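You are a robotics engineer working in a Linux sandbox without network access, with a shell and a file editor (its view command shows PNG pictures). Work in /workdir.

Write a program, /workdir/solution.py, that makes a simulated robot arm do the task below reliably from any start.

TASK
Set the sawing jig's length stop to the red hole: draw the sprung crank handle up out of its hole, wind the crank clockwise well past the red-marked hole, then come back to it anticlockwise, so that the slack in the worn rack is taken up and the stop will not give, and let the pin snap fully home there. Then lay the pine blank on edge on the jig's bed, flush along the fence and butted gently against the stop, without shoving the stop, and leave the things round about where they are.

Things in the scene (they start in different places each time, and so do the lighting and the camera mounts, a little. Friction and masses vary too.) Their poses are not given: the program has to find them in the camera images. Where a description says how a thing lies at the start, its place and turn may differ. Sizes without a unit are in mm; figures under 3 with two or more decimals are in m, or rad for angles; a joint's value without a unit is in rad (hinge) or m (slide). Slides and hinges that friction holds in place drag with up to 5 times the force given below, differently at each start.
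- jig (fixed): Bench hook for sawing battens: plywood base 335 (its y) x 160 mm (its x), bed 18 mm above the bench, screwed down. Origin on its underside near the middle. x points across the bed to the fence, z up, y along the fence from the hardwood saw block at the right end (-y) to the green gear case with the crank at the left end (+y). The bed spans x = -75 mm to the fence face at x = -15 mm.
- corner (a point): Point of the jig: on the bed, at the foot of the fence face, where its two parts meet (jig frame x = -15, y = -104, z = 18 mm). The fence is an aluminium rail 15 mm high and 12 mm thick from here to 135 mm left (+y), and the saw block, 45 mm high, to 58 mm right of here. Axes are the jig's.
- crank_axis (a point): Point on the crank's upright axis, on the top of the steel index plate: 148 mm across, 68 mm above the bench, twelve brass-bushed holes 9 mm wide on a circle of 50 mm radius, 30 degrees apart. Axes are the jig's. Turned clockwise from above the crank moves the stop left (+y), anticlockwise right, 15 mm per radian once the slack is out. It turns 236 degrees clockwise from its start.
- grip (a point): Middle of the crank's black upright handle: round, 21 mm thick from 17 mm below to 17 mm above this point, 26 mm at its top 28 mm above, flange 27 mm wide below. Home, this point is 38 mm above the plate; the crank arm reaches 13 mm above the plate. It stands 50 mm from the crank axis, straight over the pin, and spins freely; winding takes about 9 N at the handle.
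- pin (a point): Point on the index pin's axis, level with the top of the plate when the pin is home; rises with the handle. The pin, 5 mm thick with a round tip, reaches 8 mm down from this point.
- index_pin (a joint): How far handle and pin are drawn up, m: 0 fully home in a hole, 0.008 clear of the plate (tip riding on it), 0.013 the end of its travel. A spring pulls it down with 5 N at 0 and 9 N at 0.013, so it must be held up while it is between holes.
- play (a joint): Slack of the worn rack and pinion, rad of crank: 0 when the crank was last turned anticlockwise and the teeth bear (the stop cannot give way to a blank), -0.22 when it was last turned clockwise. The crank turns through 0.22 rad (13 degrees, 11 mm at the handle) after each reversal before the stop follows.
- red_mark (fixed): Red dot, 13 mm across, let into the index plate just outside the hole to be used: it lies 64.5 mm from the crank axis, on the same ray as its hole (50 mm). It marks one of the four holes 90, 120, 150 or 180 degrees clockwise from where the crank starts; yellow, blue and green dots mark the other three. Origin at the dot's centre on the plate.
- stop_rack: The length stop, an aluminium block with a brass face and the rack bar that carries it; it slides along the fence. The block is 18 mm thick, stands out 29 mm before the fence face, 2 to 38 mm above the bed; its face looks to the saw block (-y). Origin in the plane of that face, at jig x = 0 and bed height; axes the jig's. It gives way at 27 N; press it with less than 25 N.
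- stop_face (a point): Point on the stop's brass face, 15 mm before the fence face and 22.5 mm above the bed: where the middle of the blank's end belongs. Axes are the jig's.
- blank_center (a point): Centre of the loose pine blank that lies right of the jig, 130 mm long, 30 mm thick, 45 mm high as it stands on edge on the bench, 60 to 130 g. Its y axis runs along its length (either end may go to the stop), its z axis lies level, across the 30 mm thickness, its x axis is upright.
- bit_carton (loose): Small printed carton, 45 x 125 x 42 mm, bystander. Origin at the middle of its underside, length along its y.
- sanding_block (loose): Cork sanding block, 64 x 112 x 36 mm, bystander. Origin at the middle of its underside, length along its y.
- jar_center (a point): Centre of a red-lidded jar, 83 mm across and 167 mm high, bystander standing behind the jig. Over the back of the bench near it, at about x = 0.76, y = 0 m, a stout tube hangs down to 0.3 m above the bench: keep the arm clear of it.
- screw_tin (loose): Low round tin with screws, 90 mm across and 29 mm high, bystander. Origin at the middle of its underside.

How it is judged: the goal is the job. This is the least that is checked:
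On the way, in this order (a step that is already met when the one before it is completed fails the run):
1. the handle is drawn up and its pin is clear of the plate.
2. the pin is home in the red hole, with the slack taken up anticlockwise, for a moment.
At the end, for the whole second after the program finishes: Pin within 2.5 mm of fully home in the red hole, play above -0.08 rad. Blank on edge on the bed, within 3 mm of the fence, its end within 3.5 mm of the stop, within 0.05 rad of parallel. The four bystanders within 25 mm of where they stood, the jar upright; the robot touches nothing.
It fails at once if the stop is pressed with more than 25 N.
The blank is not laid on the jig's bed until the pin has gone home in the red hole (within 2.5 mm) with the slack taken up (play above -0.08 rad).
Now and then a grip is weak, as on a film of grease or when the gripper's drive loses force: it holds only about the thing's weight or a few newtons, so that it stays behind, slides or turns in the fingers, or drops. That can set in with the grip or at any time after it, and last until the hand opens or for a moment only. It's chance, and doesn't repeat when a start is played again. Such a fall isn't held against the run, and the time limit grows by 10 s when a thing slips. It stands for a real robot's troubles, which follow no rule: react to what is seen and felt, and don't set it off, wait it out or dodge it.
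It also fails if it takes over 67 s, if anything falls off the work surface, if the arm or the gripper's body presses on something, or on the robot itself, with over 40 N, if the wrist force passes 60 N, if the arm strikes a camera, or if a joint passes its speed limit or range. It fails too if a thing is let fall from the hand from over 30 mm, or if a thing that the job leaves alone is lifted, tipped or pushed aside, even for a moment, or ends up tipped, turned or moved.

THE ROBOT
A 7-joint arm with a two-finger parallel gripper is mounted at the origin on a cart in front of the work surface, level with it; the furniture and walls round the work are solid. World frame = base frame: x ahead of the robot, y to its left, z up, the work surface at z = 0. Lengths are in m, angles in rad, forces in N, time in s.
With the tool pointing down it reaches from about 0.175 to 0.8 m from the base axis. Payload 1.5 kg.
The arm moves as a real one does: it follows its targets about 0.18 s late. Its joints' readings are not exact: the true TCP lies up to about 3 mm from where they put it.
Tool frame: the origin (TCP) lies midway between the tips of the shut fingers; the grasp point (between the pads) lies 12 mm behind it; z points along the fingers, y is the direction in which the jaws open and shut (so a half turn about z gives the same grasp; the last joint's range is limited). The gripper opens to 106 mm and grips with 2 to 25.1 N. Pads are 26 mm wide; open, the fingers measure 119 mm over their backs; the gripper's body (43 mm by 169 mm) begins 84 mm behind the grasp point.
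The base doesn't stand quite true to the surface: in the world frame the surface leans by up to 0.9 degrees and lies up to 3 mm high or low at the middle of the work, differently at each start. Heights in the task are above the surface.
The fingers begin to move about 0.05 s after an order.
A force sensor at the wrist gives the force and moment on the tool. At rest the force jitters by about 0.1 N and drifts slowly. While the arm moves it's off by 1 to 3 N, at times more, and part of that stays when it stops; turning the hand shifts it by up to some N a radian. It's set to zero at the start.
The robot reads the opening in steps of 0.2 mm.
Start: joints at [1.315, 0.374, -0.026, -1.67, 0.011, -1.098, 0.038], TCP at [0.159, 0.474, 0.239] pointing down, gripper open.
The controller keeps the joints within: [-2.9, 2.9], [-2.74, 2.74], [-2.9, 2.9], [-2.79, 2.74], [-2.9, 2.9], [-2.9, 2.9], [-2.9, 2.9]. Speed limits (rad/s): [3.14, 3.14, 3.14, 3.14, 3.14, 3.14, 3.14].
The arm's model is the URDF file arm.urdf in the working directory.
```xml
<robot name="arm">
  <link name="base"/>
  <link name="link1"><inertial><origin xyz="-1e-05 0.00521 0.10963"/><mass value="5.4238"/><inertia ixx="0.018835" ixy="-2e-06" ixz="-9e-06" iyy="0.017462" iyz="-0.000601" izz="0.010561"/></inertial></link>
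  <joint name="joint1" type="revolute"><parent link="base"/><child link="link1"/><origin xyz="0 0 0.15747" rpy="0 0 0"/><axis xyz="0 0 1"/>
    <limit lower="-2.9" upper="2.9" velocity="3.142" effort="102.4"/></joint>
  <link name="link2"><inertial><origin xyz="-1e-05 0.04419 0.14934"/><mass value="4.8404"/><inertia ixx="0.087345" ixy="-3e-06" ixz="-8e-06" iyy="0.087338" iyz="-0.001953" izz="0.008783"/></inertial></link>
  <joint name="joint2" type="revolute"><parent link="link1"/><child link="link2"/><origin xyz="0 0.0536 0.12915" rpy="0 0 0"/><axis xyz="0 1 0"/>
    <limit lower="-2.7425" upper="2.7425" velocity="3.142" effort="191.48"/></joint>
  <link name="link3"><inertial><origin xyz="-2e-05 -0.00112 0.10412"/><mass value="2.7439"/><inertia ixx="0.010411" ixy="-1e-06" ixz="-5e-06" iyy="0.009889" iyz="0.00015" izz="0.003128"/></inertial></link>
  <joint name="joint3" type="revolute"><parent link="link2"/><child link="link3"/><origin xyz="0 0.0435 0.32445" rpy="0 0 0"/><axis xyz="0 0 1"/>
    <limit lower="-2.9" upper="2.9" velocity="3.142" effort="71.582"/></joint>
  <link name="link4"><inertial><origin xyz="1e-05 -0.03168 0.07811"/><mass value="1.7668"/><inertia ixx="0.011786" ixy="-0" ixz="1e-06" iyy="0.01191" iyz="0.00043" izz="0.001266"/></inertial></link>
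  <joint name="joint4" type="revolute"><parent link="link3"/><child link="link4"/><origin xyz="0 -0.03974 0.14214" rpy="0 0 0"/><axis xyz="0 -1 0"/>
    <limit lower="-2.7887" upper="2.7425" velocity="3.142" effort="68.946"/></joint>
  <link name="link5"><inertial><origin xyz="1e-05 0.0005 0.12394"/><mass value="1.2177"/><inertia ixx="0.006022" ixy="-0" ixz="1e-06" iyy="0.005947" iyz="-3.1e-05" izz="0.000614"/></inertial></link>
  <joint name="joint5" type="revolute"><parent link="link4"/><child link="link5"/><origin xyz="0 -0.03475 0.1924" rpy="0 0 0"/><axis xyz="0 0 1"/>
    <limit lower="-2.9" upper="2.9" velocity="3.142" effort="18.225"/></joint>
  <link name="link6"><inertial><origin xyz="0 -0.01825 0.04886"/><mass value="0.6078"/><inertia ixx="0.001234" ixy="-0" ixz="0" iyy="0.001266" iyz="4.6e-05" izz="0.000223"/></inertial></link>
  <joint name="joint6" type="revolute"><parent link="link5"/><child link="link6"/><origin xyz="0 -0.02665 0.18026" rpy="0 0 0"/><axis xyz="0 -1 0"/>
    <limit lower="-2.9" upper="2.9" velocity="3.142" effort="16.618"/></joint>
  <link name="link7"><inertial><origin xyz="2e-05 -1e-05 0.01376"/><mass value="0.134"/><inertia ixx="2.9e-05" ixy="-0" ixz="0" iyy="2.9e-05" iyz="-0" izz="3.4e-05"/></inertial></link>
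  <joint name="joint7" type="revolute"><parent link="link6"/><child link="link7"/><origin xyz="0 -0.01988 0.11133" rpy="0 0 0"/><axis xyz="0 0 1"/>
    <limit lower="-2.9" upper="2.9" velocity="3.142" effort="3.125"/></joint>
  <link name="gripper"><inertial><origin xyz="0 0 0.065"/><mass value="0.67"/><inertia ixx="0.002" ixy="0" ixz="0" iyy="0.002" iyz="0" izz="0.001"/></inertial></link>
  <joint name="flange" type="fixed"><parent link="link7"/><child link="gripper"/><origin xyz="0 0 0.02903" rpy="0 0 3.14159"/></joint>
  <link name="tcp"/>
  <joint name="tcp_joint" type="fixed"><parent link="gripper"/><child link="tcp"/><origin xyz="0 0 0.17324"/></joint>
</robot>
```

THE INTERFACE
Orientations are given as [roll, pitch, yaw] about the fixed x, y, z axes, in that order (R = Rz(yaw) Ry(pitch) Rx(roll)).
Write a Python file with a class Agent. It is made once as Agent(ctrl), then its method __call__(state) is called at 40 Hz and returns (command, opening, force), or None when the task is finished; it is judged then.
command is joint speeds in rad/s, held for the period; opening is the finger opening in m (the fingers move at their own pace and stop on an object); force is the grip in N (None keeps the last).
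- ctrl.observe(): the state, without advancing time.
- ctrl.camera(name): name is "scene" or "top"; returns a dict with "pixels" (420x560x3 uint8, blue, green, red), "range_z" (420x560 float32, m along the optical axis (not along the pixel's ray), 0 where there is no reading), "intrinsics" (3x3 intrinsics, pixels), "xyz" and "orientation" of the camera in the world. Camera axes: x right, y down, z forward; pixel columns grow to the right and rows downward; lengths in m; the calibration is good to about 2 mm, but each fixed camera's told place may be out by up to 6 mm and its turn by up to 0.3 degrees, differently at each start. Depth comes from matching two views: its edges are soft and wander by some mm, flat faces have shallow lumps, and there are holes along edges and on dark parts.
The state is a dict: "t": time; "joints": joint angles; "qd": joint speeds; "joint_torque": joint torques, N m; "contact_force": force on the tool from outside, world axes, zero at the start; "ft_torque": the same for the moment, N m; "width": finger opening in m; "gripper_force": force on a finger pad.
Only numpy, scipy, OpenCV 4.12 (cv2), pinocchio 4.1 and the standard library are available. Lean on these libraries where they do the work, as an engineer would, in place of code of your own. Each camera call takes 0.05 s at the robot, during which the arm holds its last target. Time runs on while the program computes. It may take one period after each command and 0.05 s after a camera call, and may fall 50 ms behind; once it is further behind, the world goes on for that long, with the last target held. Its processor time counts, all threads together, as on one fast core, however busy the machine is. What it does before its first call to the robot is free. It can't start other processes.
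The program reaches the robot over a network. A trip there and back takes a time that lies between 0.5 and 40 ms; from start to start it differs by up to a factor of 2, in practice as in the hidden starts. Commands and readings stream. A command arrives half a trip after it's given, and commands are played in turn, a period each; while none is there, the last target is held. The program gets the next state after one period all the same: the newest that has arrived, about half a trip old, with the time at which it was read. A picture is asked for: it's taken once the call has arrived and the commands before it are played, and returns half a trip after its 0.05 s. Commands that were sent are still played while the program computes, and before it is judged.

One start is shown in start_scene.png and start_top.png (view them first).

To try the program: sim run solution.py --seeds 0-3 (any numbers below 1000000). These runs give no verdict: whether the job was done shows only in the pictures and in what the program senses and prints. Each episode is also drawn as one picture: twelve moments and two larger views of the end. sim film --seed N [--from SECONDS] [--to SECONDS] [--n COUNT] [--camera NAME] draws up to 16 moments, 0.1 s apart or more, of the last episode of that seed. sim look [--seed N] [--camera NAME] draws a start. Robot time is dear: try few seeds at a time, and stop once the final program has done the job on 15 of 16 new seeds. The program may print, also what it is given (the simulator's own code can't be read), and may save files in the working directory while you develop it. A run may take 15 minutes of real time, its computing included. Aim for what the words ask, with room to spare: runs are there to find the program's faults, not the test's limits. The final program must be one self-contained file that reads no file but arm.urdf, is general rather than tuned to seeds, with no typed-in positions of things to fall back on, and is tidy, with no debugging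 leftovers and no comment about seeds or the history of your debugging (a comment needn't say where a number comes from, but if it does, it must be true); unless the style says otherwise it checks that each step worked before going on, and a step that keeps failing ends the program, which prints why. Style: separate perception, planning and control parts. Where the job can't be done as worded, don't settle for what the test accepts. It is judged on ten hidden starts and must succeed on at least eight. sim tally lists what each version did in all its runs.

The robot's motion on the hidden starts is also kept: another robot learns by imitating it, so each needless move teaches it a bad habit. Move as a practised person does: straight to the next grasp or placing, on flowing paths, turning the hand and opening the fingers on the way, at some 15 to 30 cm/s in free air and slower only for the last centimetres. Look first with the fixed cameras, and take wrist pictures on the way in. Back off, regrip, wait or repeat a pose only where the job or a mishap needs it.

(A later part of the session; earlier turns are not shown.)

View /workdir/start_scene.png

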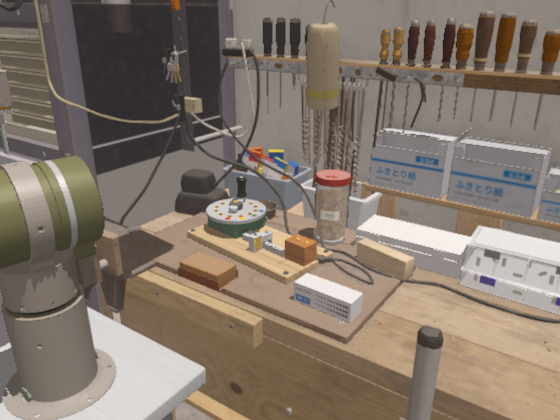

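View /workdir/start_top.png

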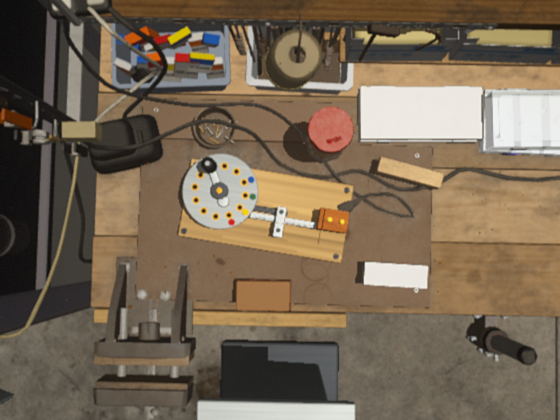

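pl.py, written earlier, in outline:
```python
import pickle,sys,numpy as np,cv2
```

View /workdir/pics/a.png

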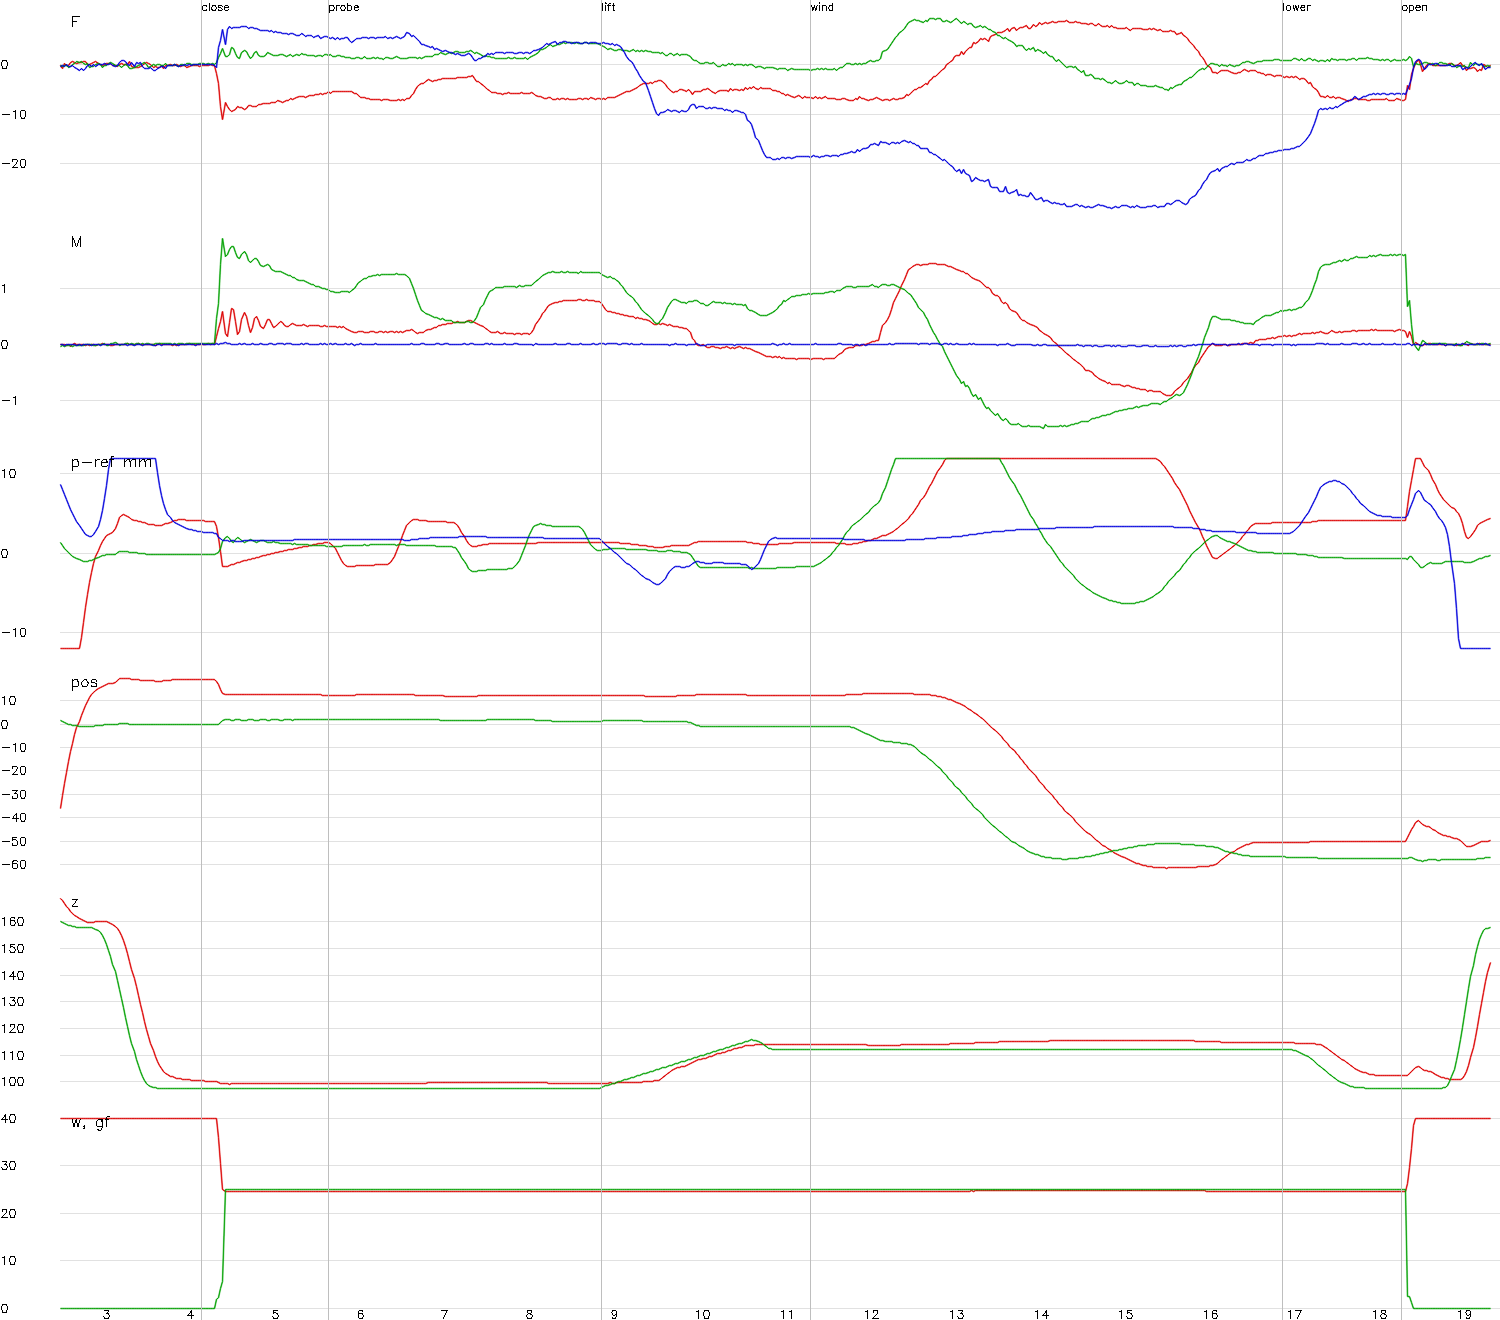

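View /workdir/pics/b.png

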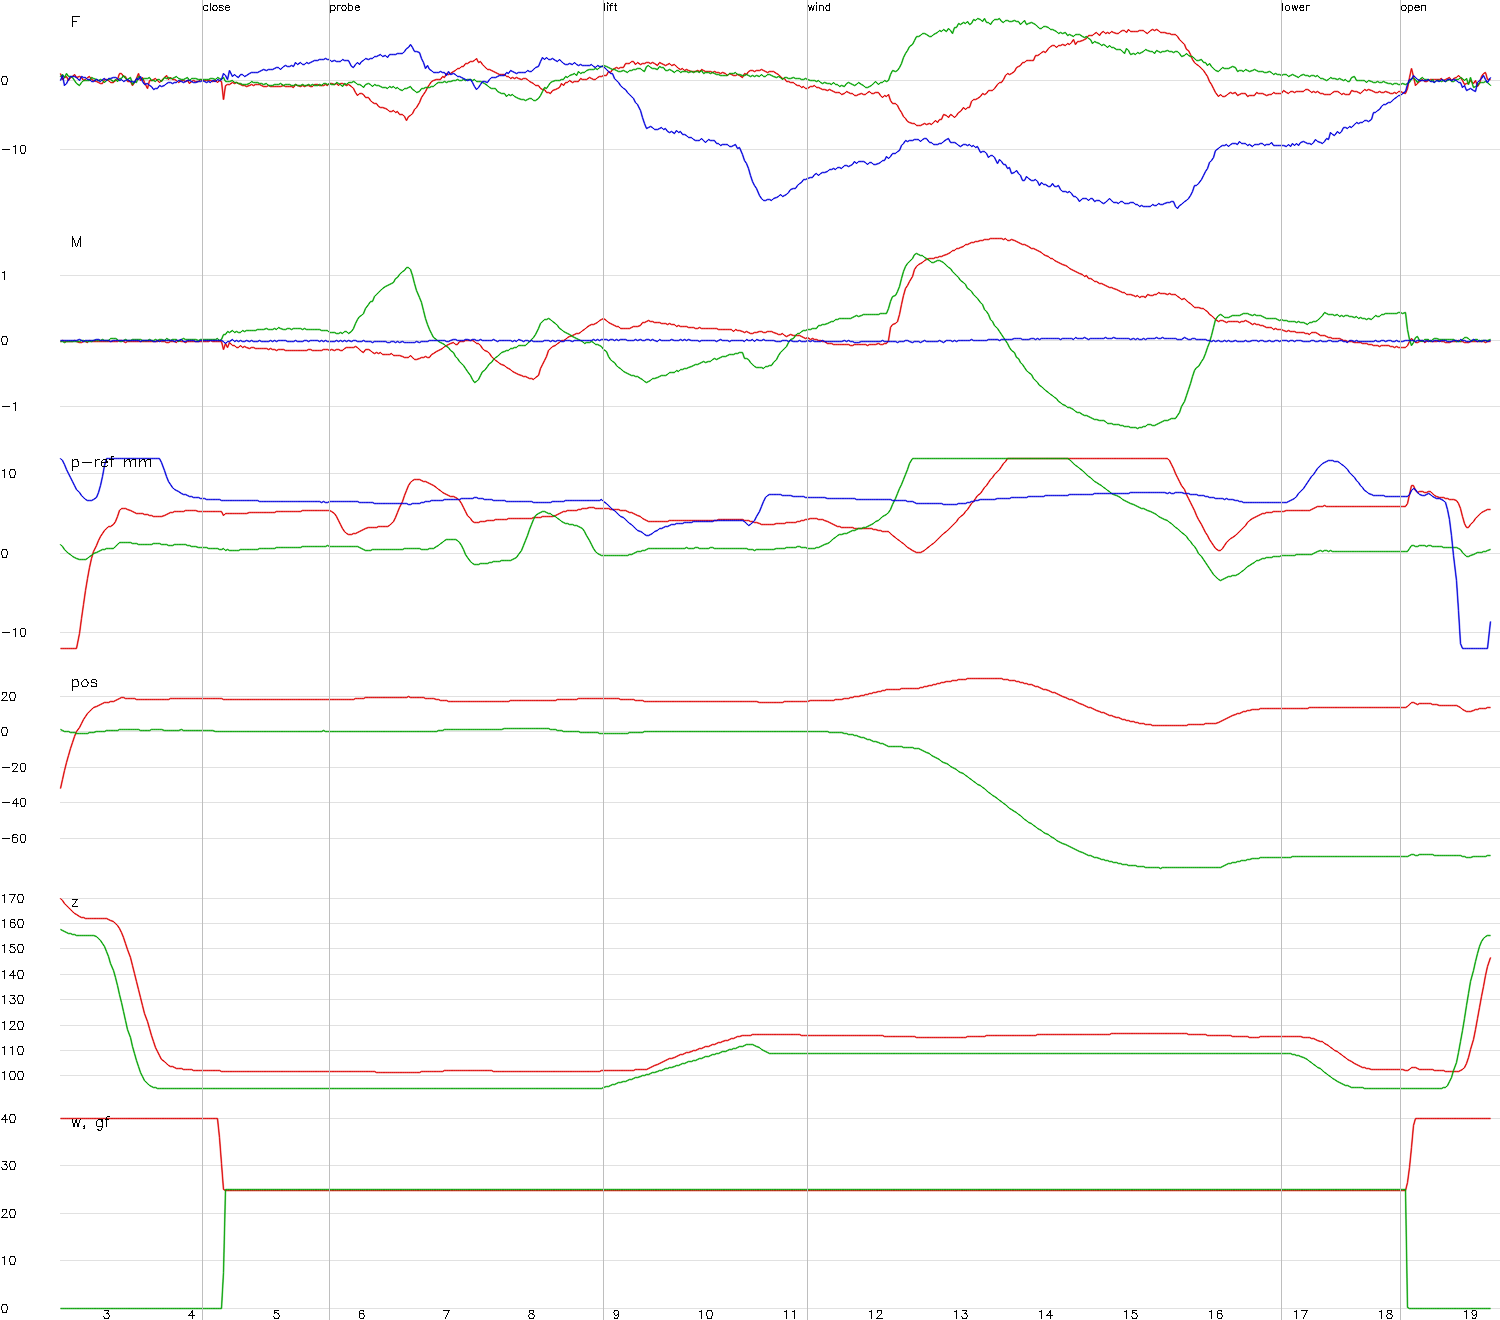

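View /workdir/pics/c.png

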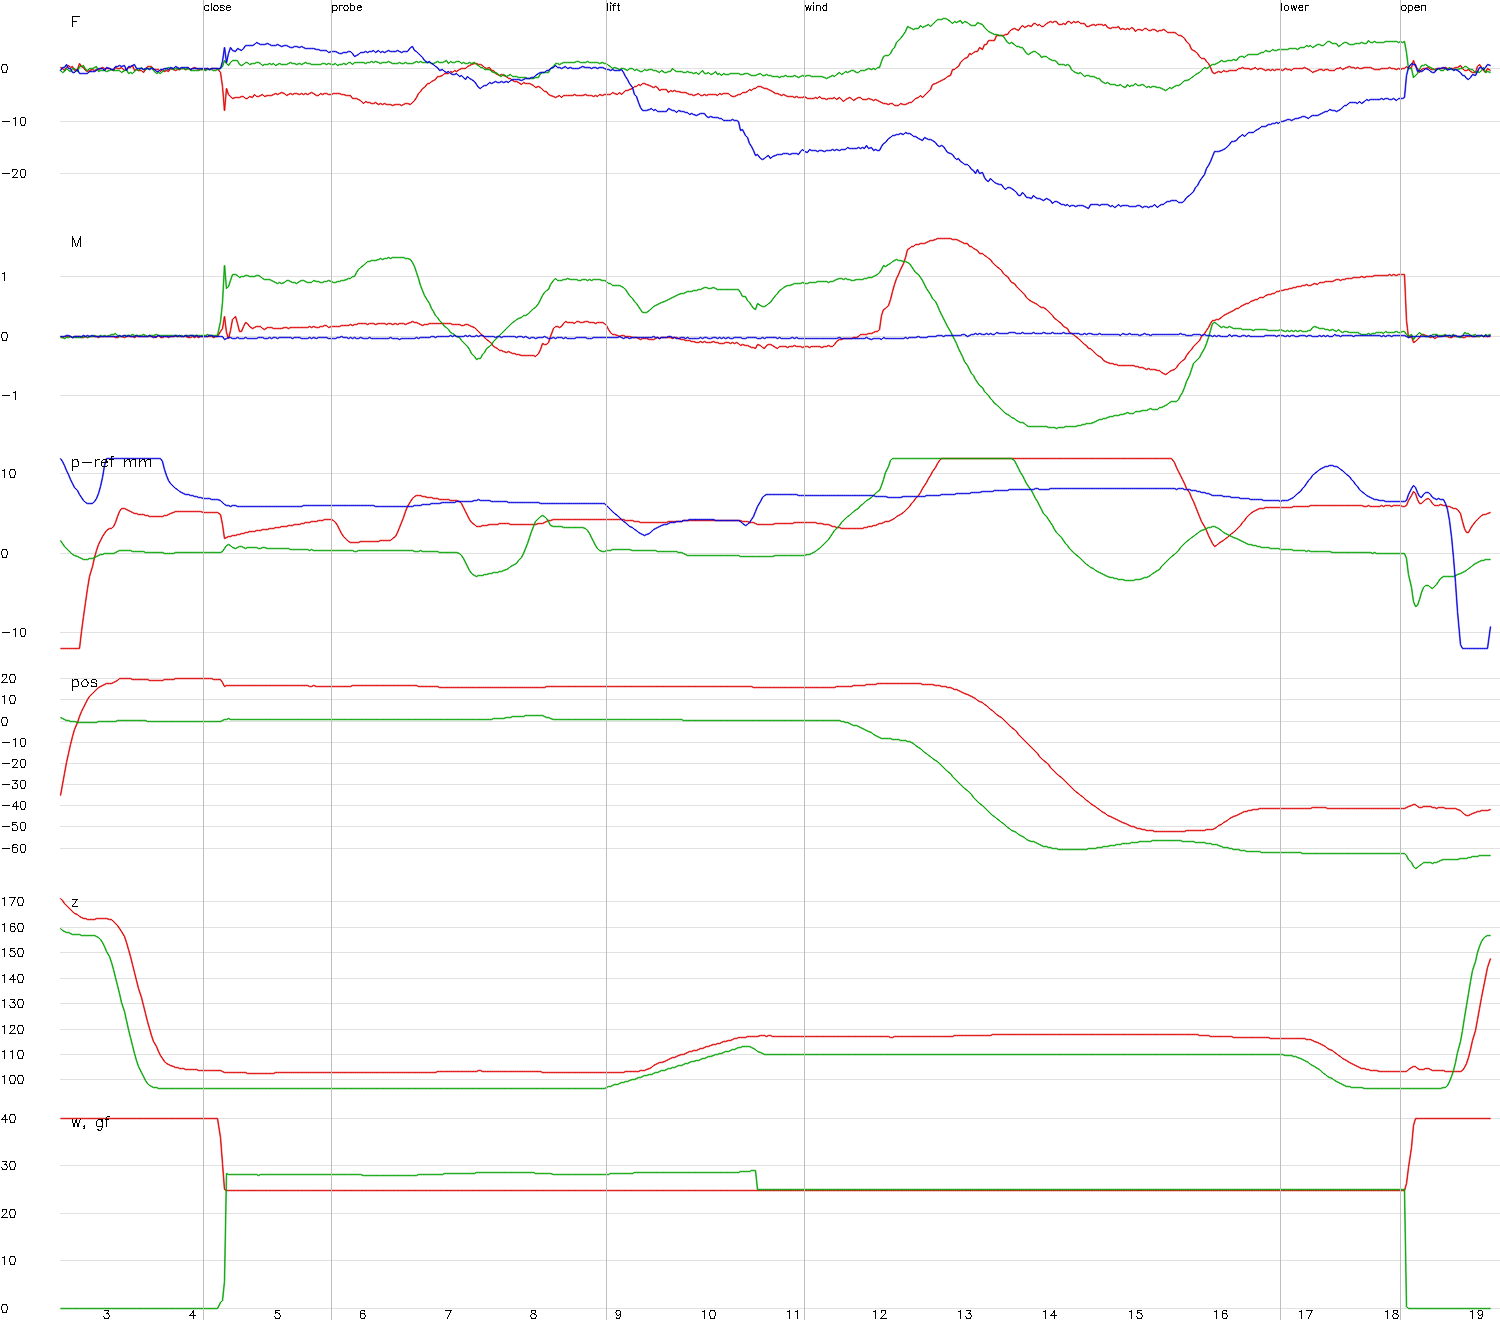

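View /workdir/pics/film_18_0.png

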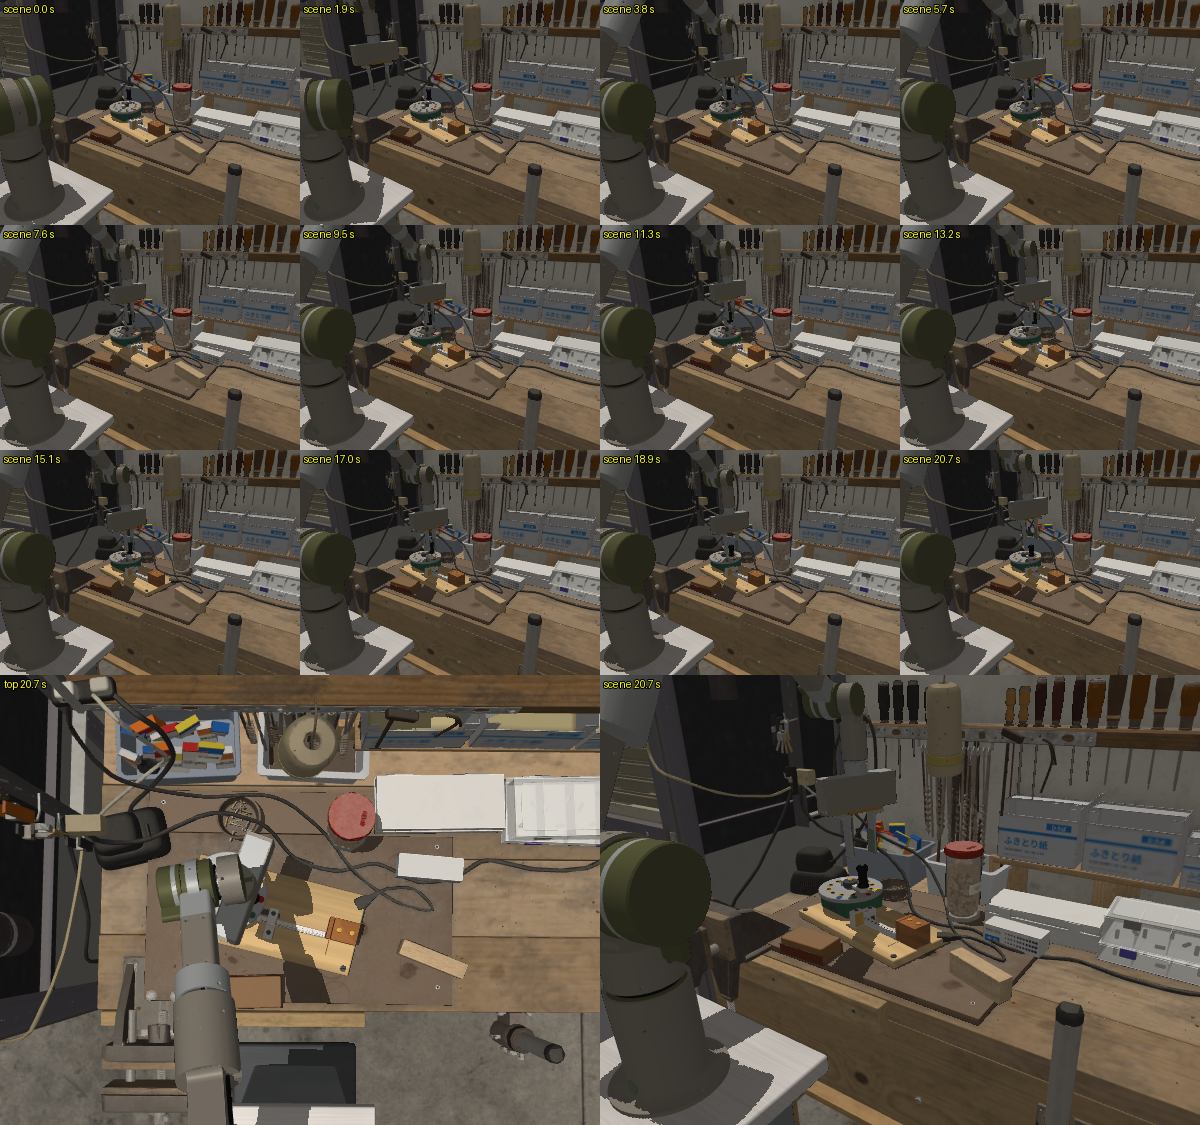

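```bash
cd /workdir; cat > p5.py <<'E'
from pl import *
import pinocchio as pin
m=pin.buildModelFromUrdf('arm.urdf');d=m.createData();f=m.getFrameId('tcp')
P=[]
for k in (4651,4819):
    L=pickle.load(open(f'data/log_{k}.pkl','rb'))
    t=np.array([l['t'] for l in L]);Q=np.array([l['qref'] for l in L]);print(np.unique(np.diff(t).round(3),return_counts=True),t[:5])
    for i,l in enumerate(L):
        l['e']=(l['joints']-Q[max(i-7,0)])*1e3
        J=pin.computeFrameJacobian(m,d,l['joints'],f,pin.LOCAL_WORLD_ALIGNED);R=d.oMf[f].rotation
        l['tau']=J[:3].T@l['contact_force'];l['rot']=np.degrees(R[:2,2])
        l['tq']=l['joint_torque']-pin.computeGeneralizedGravity(m,d,l['joints'])
    print(L[0]['joints'],L[155]['joints']-L[155]['qref'],L[-1]['e'])
    plot(L,[('e mrad 1,2,4,6',lambda l:np.clip(l['e'][[0,1,3,5]],-30,30)),('e 3,5,7',lambda l:np.clip(l['e'][[2,4,6]],-30,30)),('tau 1 2 4 6',lambda l:l['tau'][[0,1,3,5]]),('tq',lambda l:l['tq'][[0,1,3,5]]),('tilt',lambda l:l['rot']),('F',lambda l:l['contact_force'])],out=f'pics/{"a" if k==4651 else "b"}.png')
E
python3 p5.py
```

View /workdir/pics/a.png

View /workdir/pics/b.png

```text
(array([0.025, 0.125]), array([771,   1])) [0.    0.125 0.15  0.175 0.2  ]
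[ 1.31536095  0.37382243 -0.02516531 -1.67671026  0.01270817 -1.09849175
  0.03781199] [ 0.00082971 -0.00064897 -0.0027017   0.00821409 -0.00075744 -0.00083974
 -0.00082052] [ 0.47200507  6.66578774 -2.12489548  1.73285084 -0.95126639 13.96500225
 -0.20627598]
(array([0.025, 0.125]), array([768,   1])) [0.    0.125 0.15  0.175 0.2  ]
[ 1.3155594   0.3806627  -0.02511059 -1.67666346  0.01277026 -1.09837303
  0.03779798] [ 0.00027876 -0.00769757 -0.00181028  0.00789157 -0.00153004 -0.00089287
 -0.00057791] [ 1.18050819 -0.92177897 -3.24425435  2.01199305 -0.61159212 14.09616218
 -0.70035522]
```

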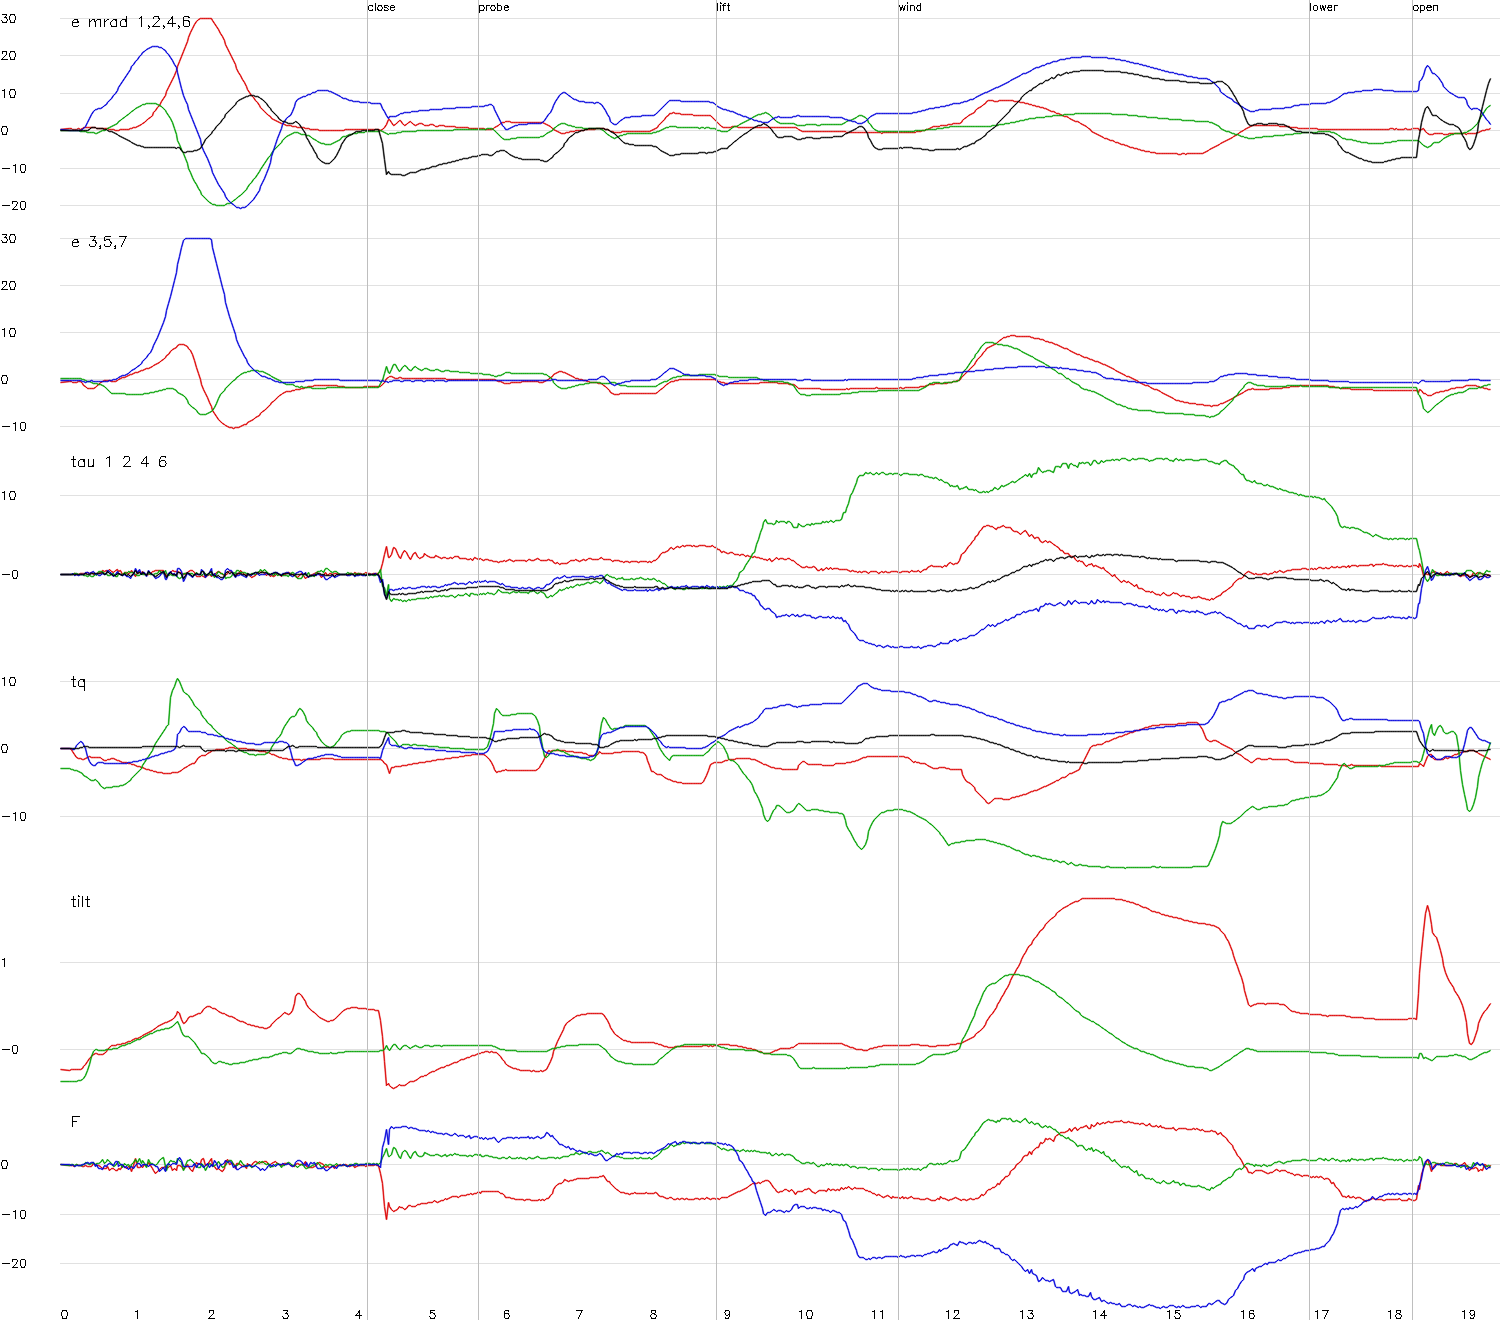

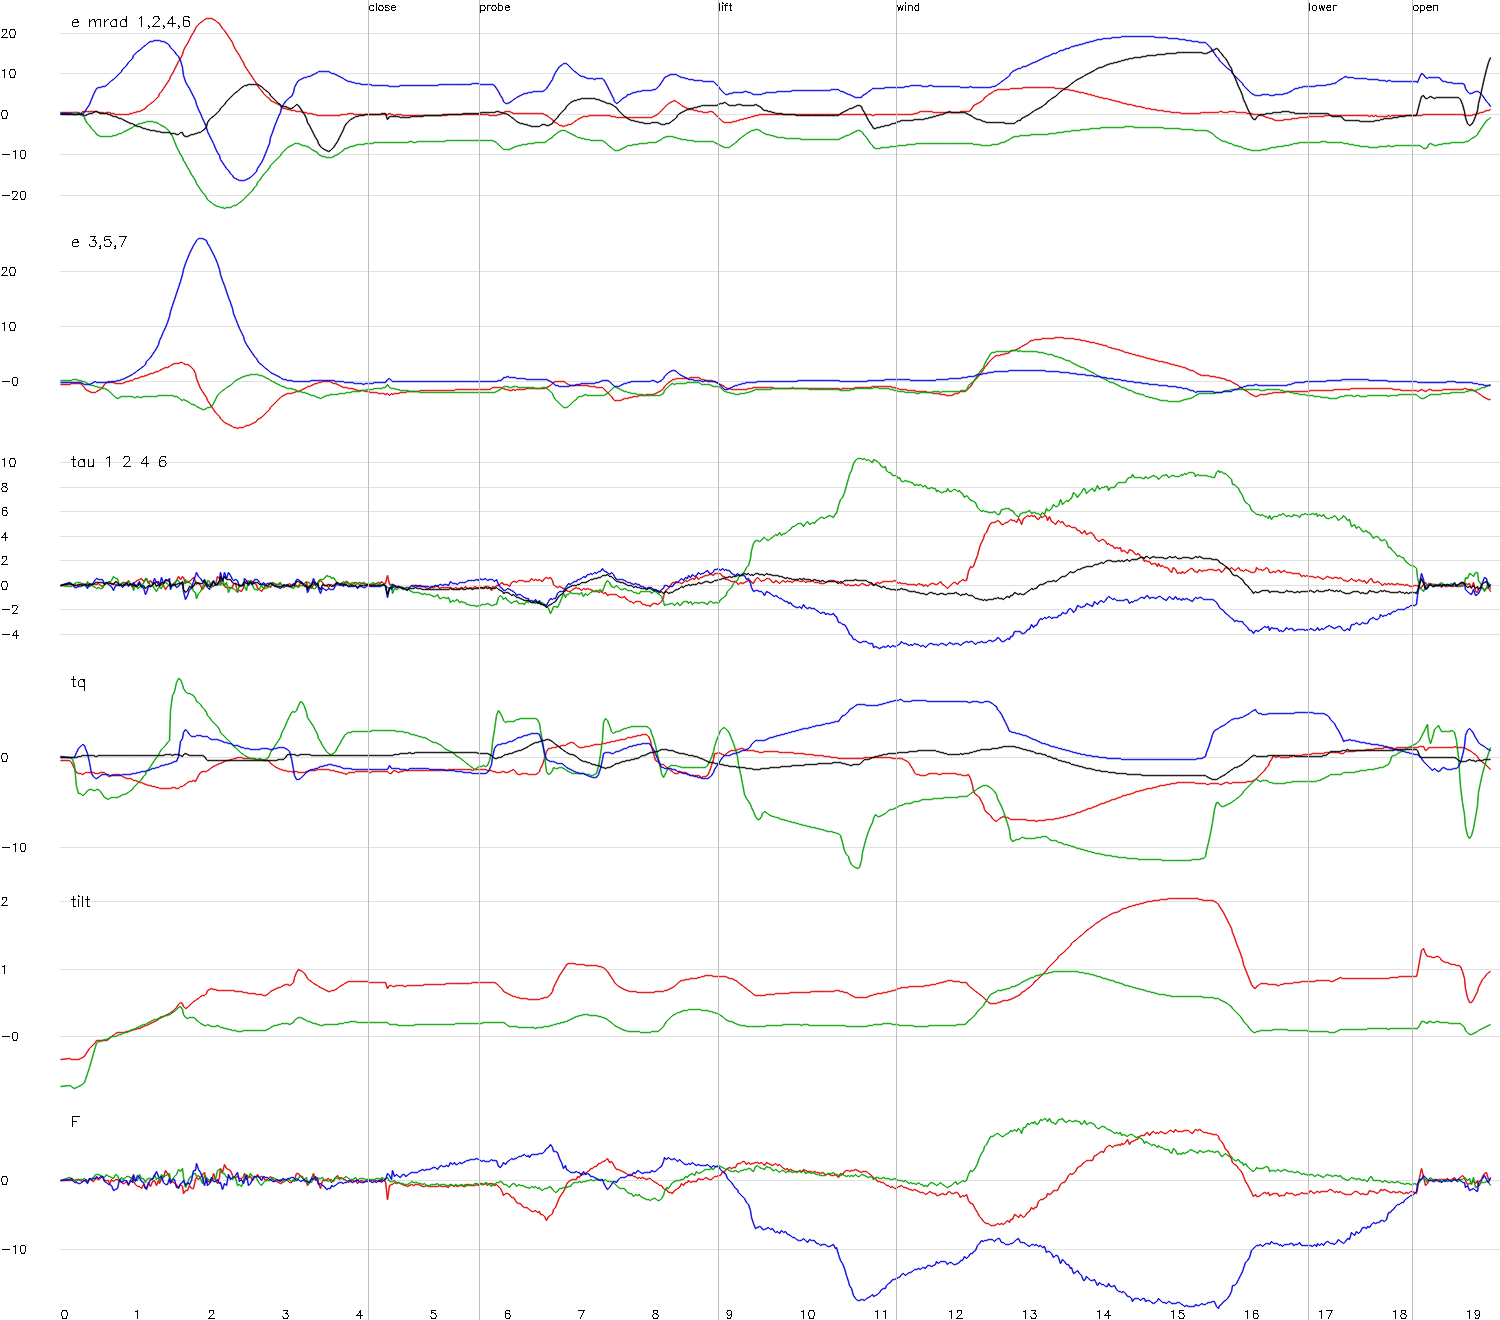

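```bash
cd /workdir; cat > p6.py <<'E'
from pl import *
import pinocchio as pin
from scipy.optimize import least_squares
m=pin.buildModelFromUrdf('arm.urdf');d=m.createData();f=m.getFrameId('tcp')
for k,yaw,turn,c in ((4651,-.2944,120,[563.1,122.4]),(4819,.2214,90,[532.3,198.3]),(4471,-.198,120,[560.4,103.7])):
    L=pickle.load(open(f'data/log_{k}.pkl','rb'))
    for l in L:
        pin.framesForwardKinematics(m,d,l['joints']);l['R']=d.oMf[f].rotation.copy()
    W=[l for l in L if l['tag']=='wind']
    F=np.array([l['R'].T@l['contact_force'] for l in W]);M=np.array([l['R'].T@l['ft_torque'] for l in W])
    s=np.linalg.lstsq(np.c_[F[:,1],-F[:,0],np.ones(len(F))],M[:,2],rcond=None)[0];print(k,'r tool',s*1e3, 'Mx',np.linalg.lstsq(np.c_[F,np.ones(len(F))],M[:,:2],rcond=None)[0].T.round(4).tolist())
    for h in (0,.015,.03):
        P=np.array([l['p']-h*l['R'][:,2] for l in W])*1e3
        r=least_squares(lambda x:np.linalg.norm(P[:,:2]-x,axis=1)-50,c);r2=least_squares(lambda x:np.linalg.norm(P[:,:2]-x[:2],axis=1)-x[2],c+[50])
        A=lambda l:np.degrees(np.arctan2(*((l['p']-h*l['R'][:,2])[:2]*1e3-r.x)[::-1])-yaw).round(1)
        print(h,(r.x-c).round(1),r.fun.std().round(2),r2.x[2].round(1),'start',A([l for l in L if l['tag']=='close'][-1]),'end',A([l for l in L if l['tag']=='lower'][-1]),30-turn,'min',min(A(l) for l in W), 'handle',(W[0]['R']@[s[0],0,0]*1e3).round(1))
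    c=r.x
    for l in L:
        v=(l['p']-.015*l['R'][:,2])[:2]*1e3-c;a=np.arctan2(v[1],v[0]);l['a']=np.degrees(a-yaw);l['r']=np.linalg.norm(v);Fx,Fy,Fz=l['contact_force'];l['f']=[Fx*np.cos(a)+Fy*np.sin(a),-Fx*np.sin(a)+Fy*np.cos(a),Fz]
    if k==4651:plot(L,[('a',lambda l:l['a']),('r',lambda l:l['r']),('Fr Ft Fz',lambda l:l['f']),('z',lambda l:l['p'][2]*1e3),('w',lambda l:l['width']*1e3)],4.5,18.2)
E
python3 p6.py
```

View /workdir/pics/a.png

```text
4651 r tool [ 0.79396075 -0.71156578  2.78480337] Mx [[-0.0276, -0.1007, -0.0804, 1.73], [0.1726, -0.0099, 0.0056, -0.194]]
0 [-3.2  3.6] 0.28 50.0 start 27.8 end -88.0 -90 min -102.7 handle [ 0.3  0.8 -0. ]
0.015 [-3.3  3.6] 0.27 50.2 start 27.8 end -88.0 -90 min -103.0 handle [ 0.3  0.8 -0. ]
0.03 [-3.4  3.6] 0.27 50.4 start 27.8 end -88.0 -90 min -103.3 handle [ 0.3  0.8 -0. ]
4819 r tool [-4.8095026  -0.17160186 -0.37321861] Mx [[-0.0004, -0.2081, 0.0035, -0.0894], [0.1759, -0.0024, 0.0063, -0.031]]
0 [3.5 1.3] 0.21 49.5 start 28.3 end -60.7 -60 min -75.0 handle [-1.5 -4.6 -0. ]
0.015 [3.3 1.3] 0.23 49.6 start 28.2 end -60.7 -60 min -75.3 handle [-1.5 -4.6 -0. ]
0.03 [3.  1.3] 0.25 49.7 start 28.1 end -60.7 -60 min -75.7 handle [-1.5 -4.6 -0. ]
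4471 r tool [-6.92071618 -0.46725198  0.85915415] Mx [[-0.0105, -0.1622, -0.0256, 0.4527], [0.1803, -0.003, 0.0034, 0.0315]]
0 [0.1 4.9] 0.55 49.9 start 25.1 end -88.2 -90 min -102.2 handle [-2.2 -6.6 -0. ]
0.015 [-0.1  4.8] 0.53 50.1 start 25.1 end -88.2 -90 min -102.5 handle [-2.2 -6.6 -0. ]
0.03 [-0.4  4.8] 0.52 50.3 start 25.1 end -88.2 -90 min -102.9 handle [-2.2 -6.6 -0. ]
```

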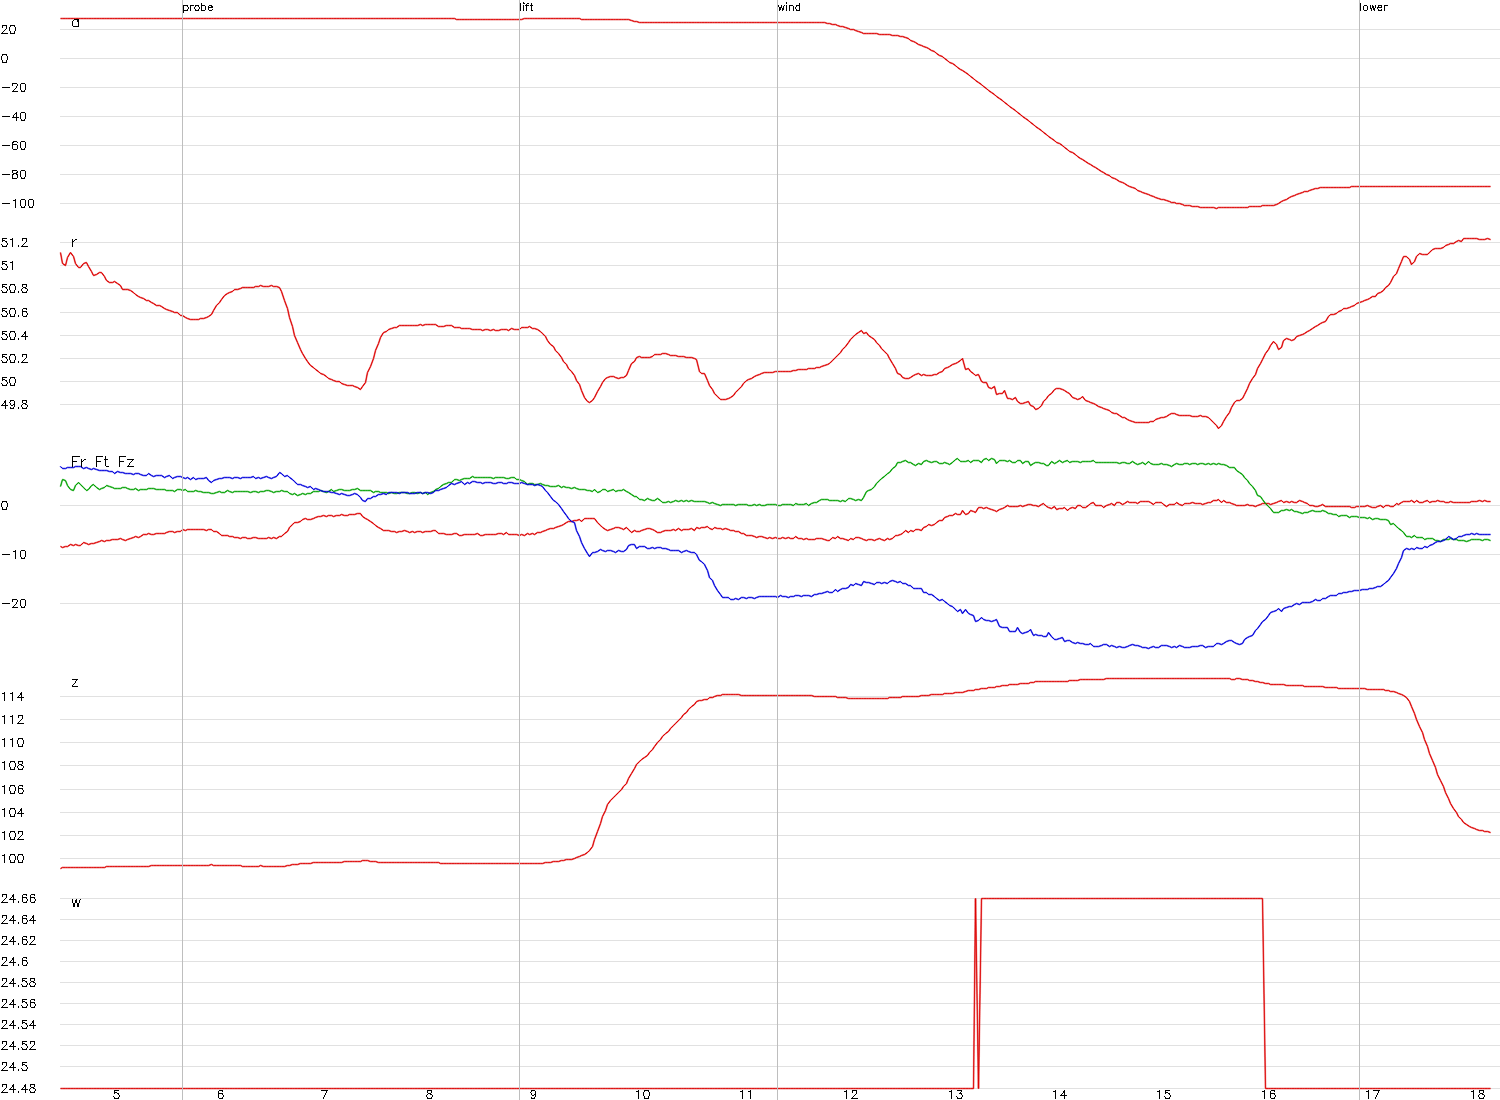

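```bash
cd /workdir; cat > p7.py <<'E'
from pl import *
import pinocchio as pin
from scipy.optimize import least_squares
from scipy.signal import lfilter
m=pin.buildModelFromUrdf('arm.urdf');d=m.createData();f=m.getFrameId('tcp')
q0=np.array([1.315, 0.374, -0.026, -1.67, 0.011, -1.098, 0.038])
for k in (4651,4819,4471):
    L=pickle.load(open(f'data/log_{k}.pkl','rb'));t=np.array([l['t'] for l in L])
    Q=np.array([l['qref'] for l in L])-L[0]['joints'];q=np.array([l['joints'] for l in L])-q0
    T=np.array([pin.computeFrameJacobian(m,d,l['joints'],f,pin.LOCAL_WORLD_ALIGNED)[:3].T@l['contact_force'] for l in L])
    def mod(x):
        a=np.exp(-.025/x[1]);Y=lfilter([1-a],[1,-a],Q,axis=0);return np.array([np.interp(t-x[0],t,Y[:,j]) for j in range(7)]).T
    r=least_squares(lambda x:(mod(x)-q)[15:160].ravel(),[.1,.1]);e=q-mod(r.x);print(r.x,e[15:160].std(0).round(4),e[155].round(4))
    w=(t>4.5)&(t<18)
    print([ (1/np.polyfit(T[w,j],e[w,j],1)[0]).round() for j in range(6)],[np.corrcoef(T[w,j],e[w,j])[0,1].round(2) for j in range(6)])
    for l,a,b in zip(L,e,T):l['e']=a*1e3;l['T']=b
    if k==4471:plot(L,[(str(j),lambda l,j=j,K=K:[l['e'][j],l['T'][j]/K*1e3]) for j,K in enumerate((1500,4000,1000,1000,300,200))])
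E
python3 p7.py
```

View /workdir/pics/a.png

```text
[0.10357753 0.11274545] [0.0006 0.0023 0.0005 0.0014 0.0006 0.0007 0.0013] [ 0.0004 -0.0005 -0.0005  0.0007 -0.0002 -0.0002 -0.0002]
[np.float64(768.0), np.float64(10802.0), np.float64(606.0), np.float64(-9933.0), np.float64(257.0), np.float64(181.0)] [np.float64(0.97), np.float64(0.46), np.float64(0.92), np.float64(-0.07), np.float64(0.87), np.float64(0.98)]
[0.1053737  0.11107889] [0.0006 0.0018 0.0008 0.0013 0.0005 0.0007 0.001 ] [ 0.0006 -0.0005 -0.0005  0.0007 -0.0001 -0.0003 -0.0005]
[np.float64(1114.0), np.float64(11902.0), np.float64(767.0), np.float64(9026.0), np.float64(465.0), np.float64(191.0)] [np.float64(0.9), np.float64(0.33), np.float64(0.9), np.float64(0.06), np.float64(0.79), np.float64(0.9)]
[0.10343609 0.11282633] [0.0005 0.0024 0.0005 0.0014 0.0006 0.0007 0.0013] [ 0.0004 -0.0005 -0.0005  0.0007 -0.0002 -0.0002 -0.0002]
[np.float64(837.0), np.float64(54505.0), np.float64(673.0), np.float64(-19441.0), np.float64(273.0), np.float64(195.0)] [np.float64(0.85), np.float64(0.1), np.float64(0.87), np.float64(-0.03), np.float64(0.88), np.float64(0.93)]
```

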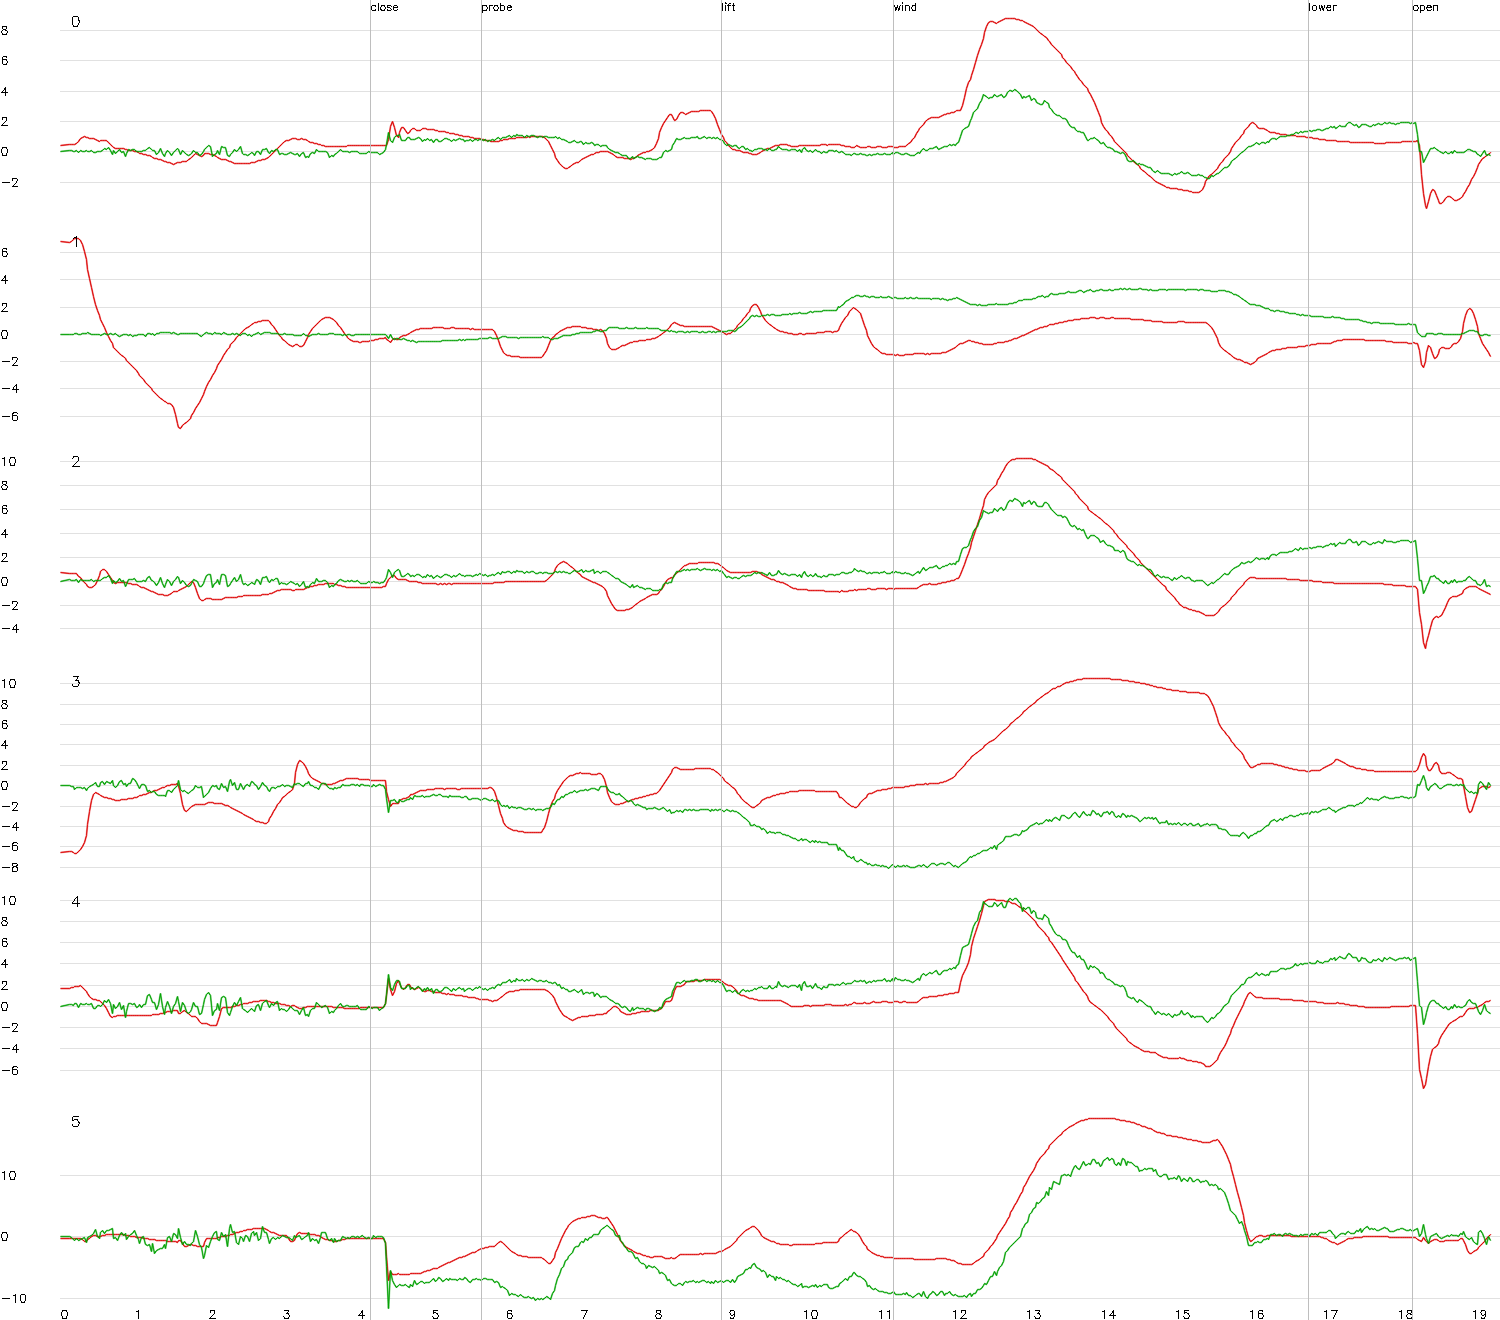

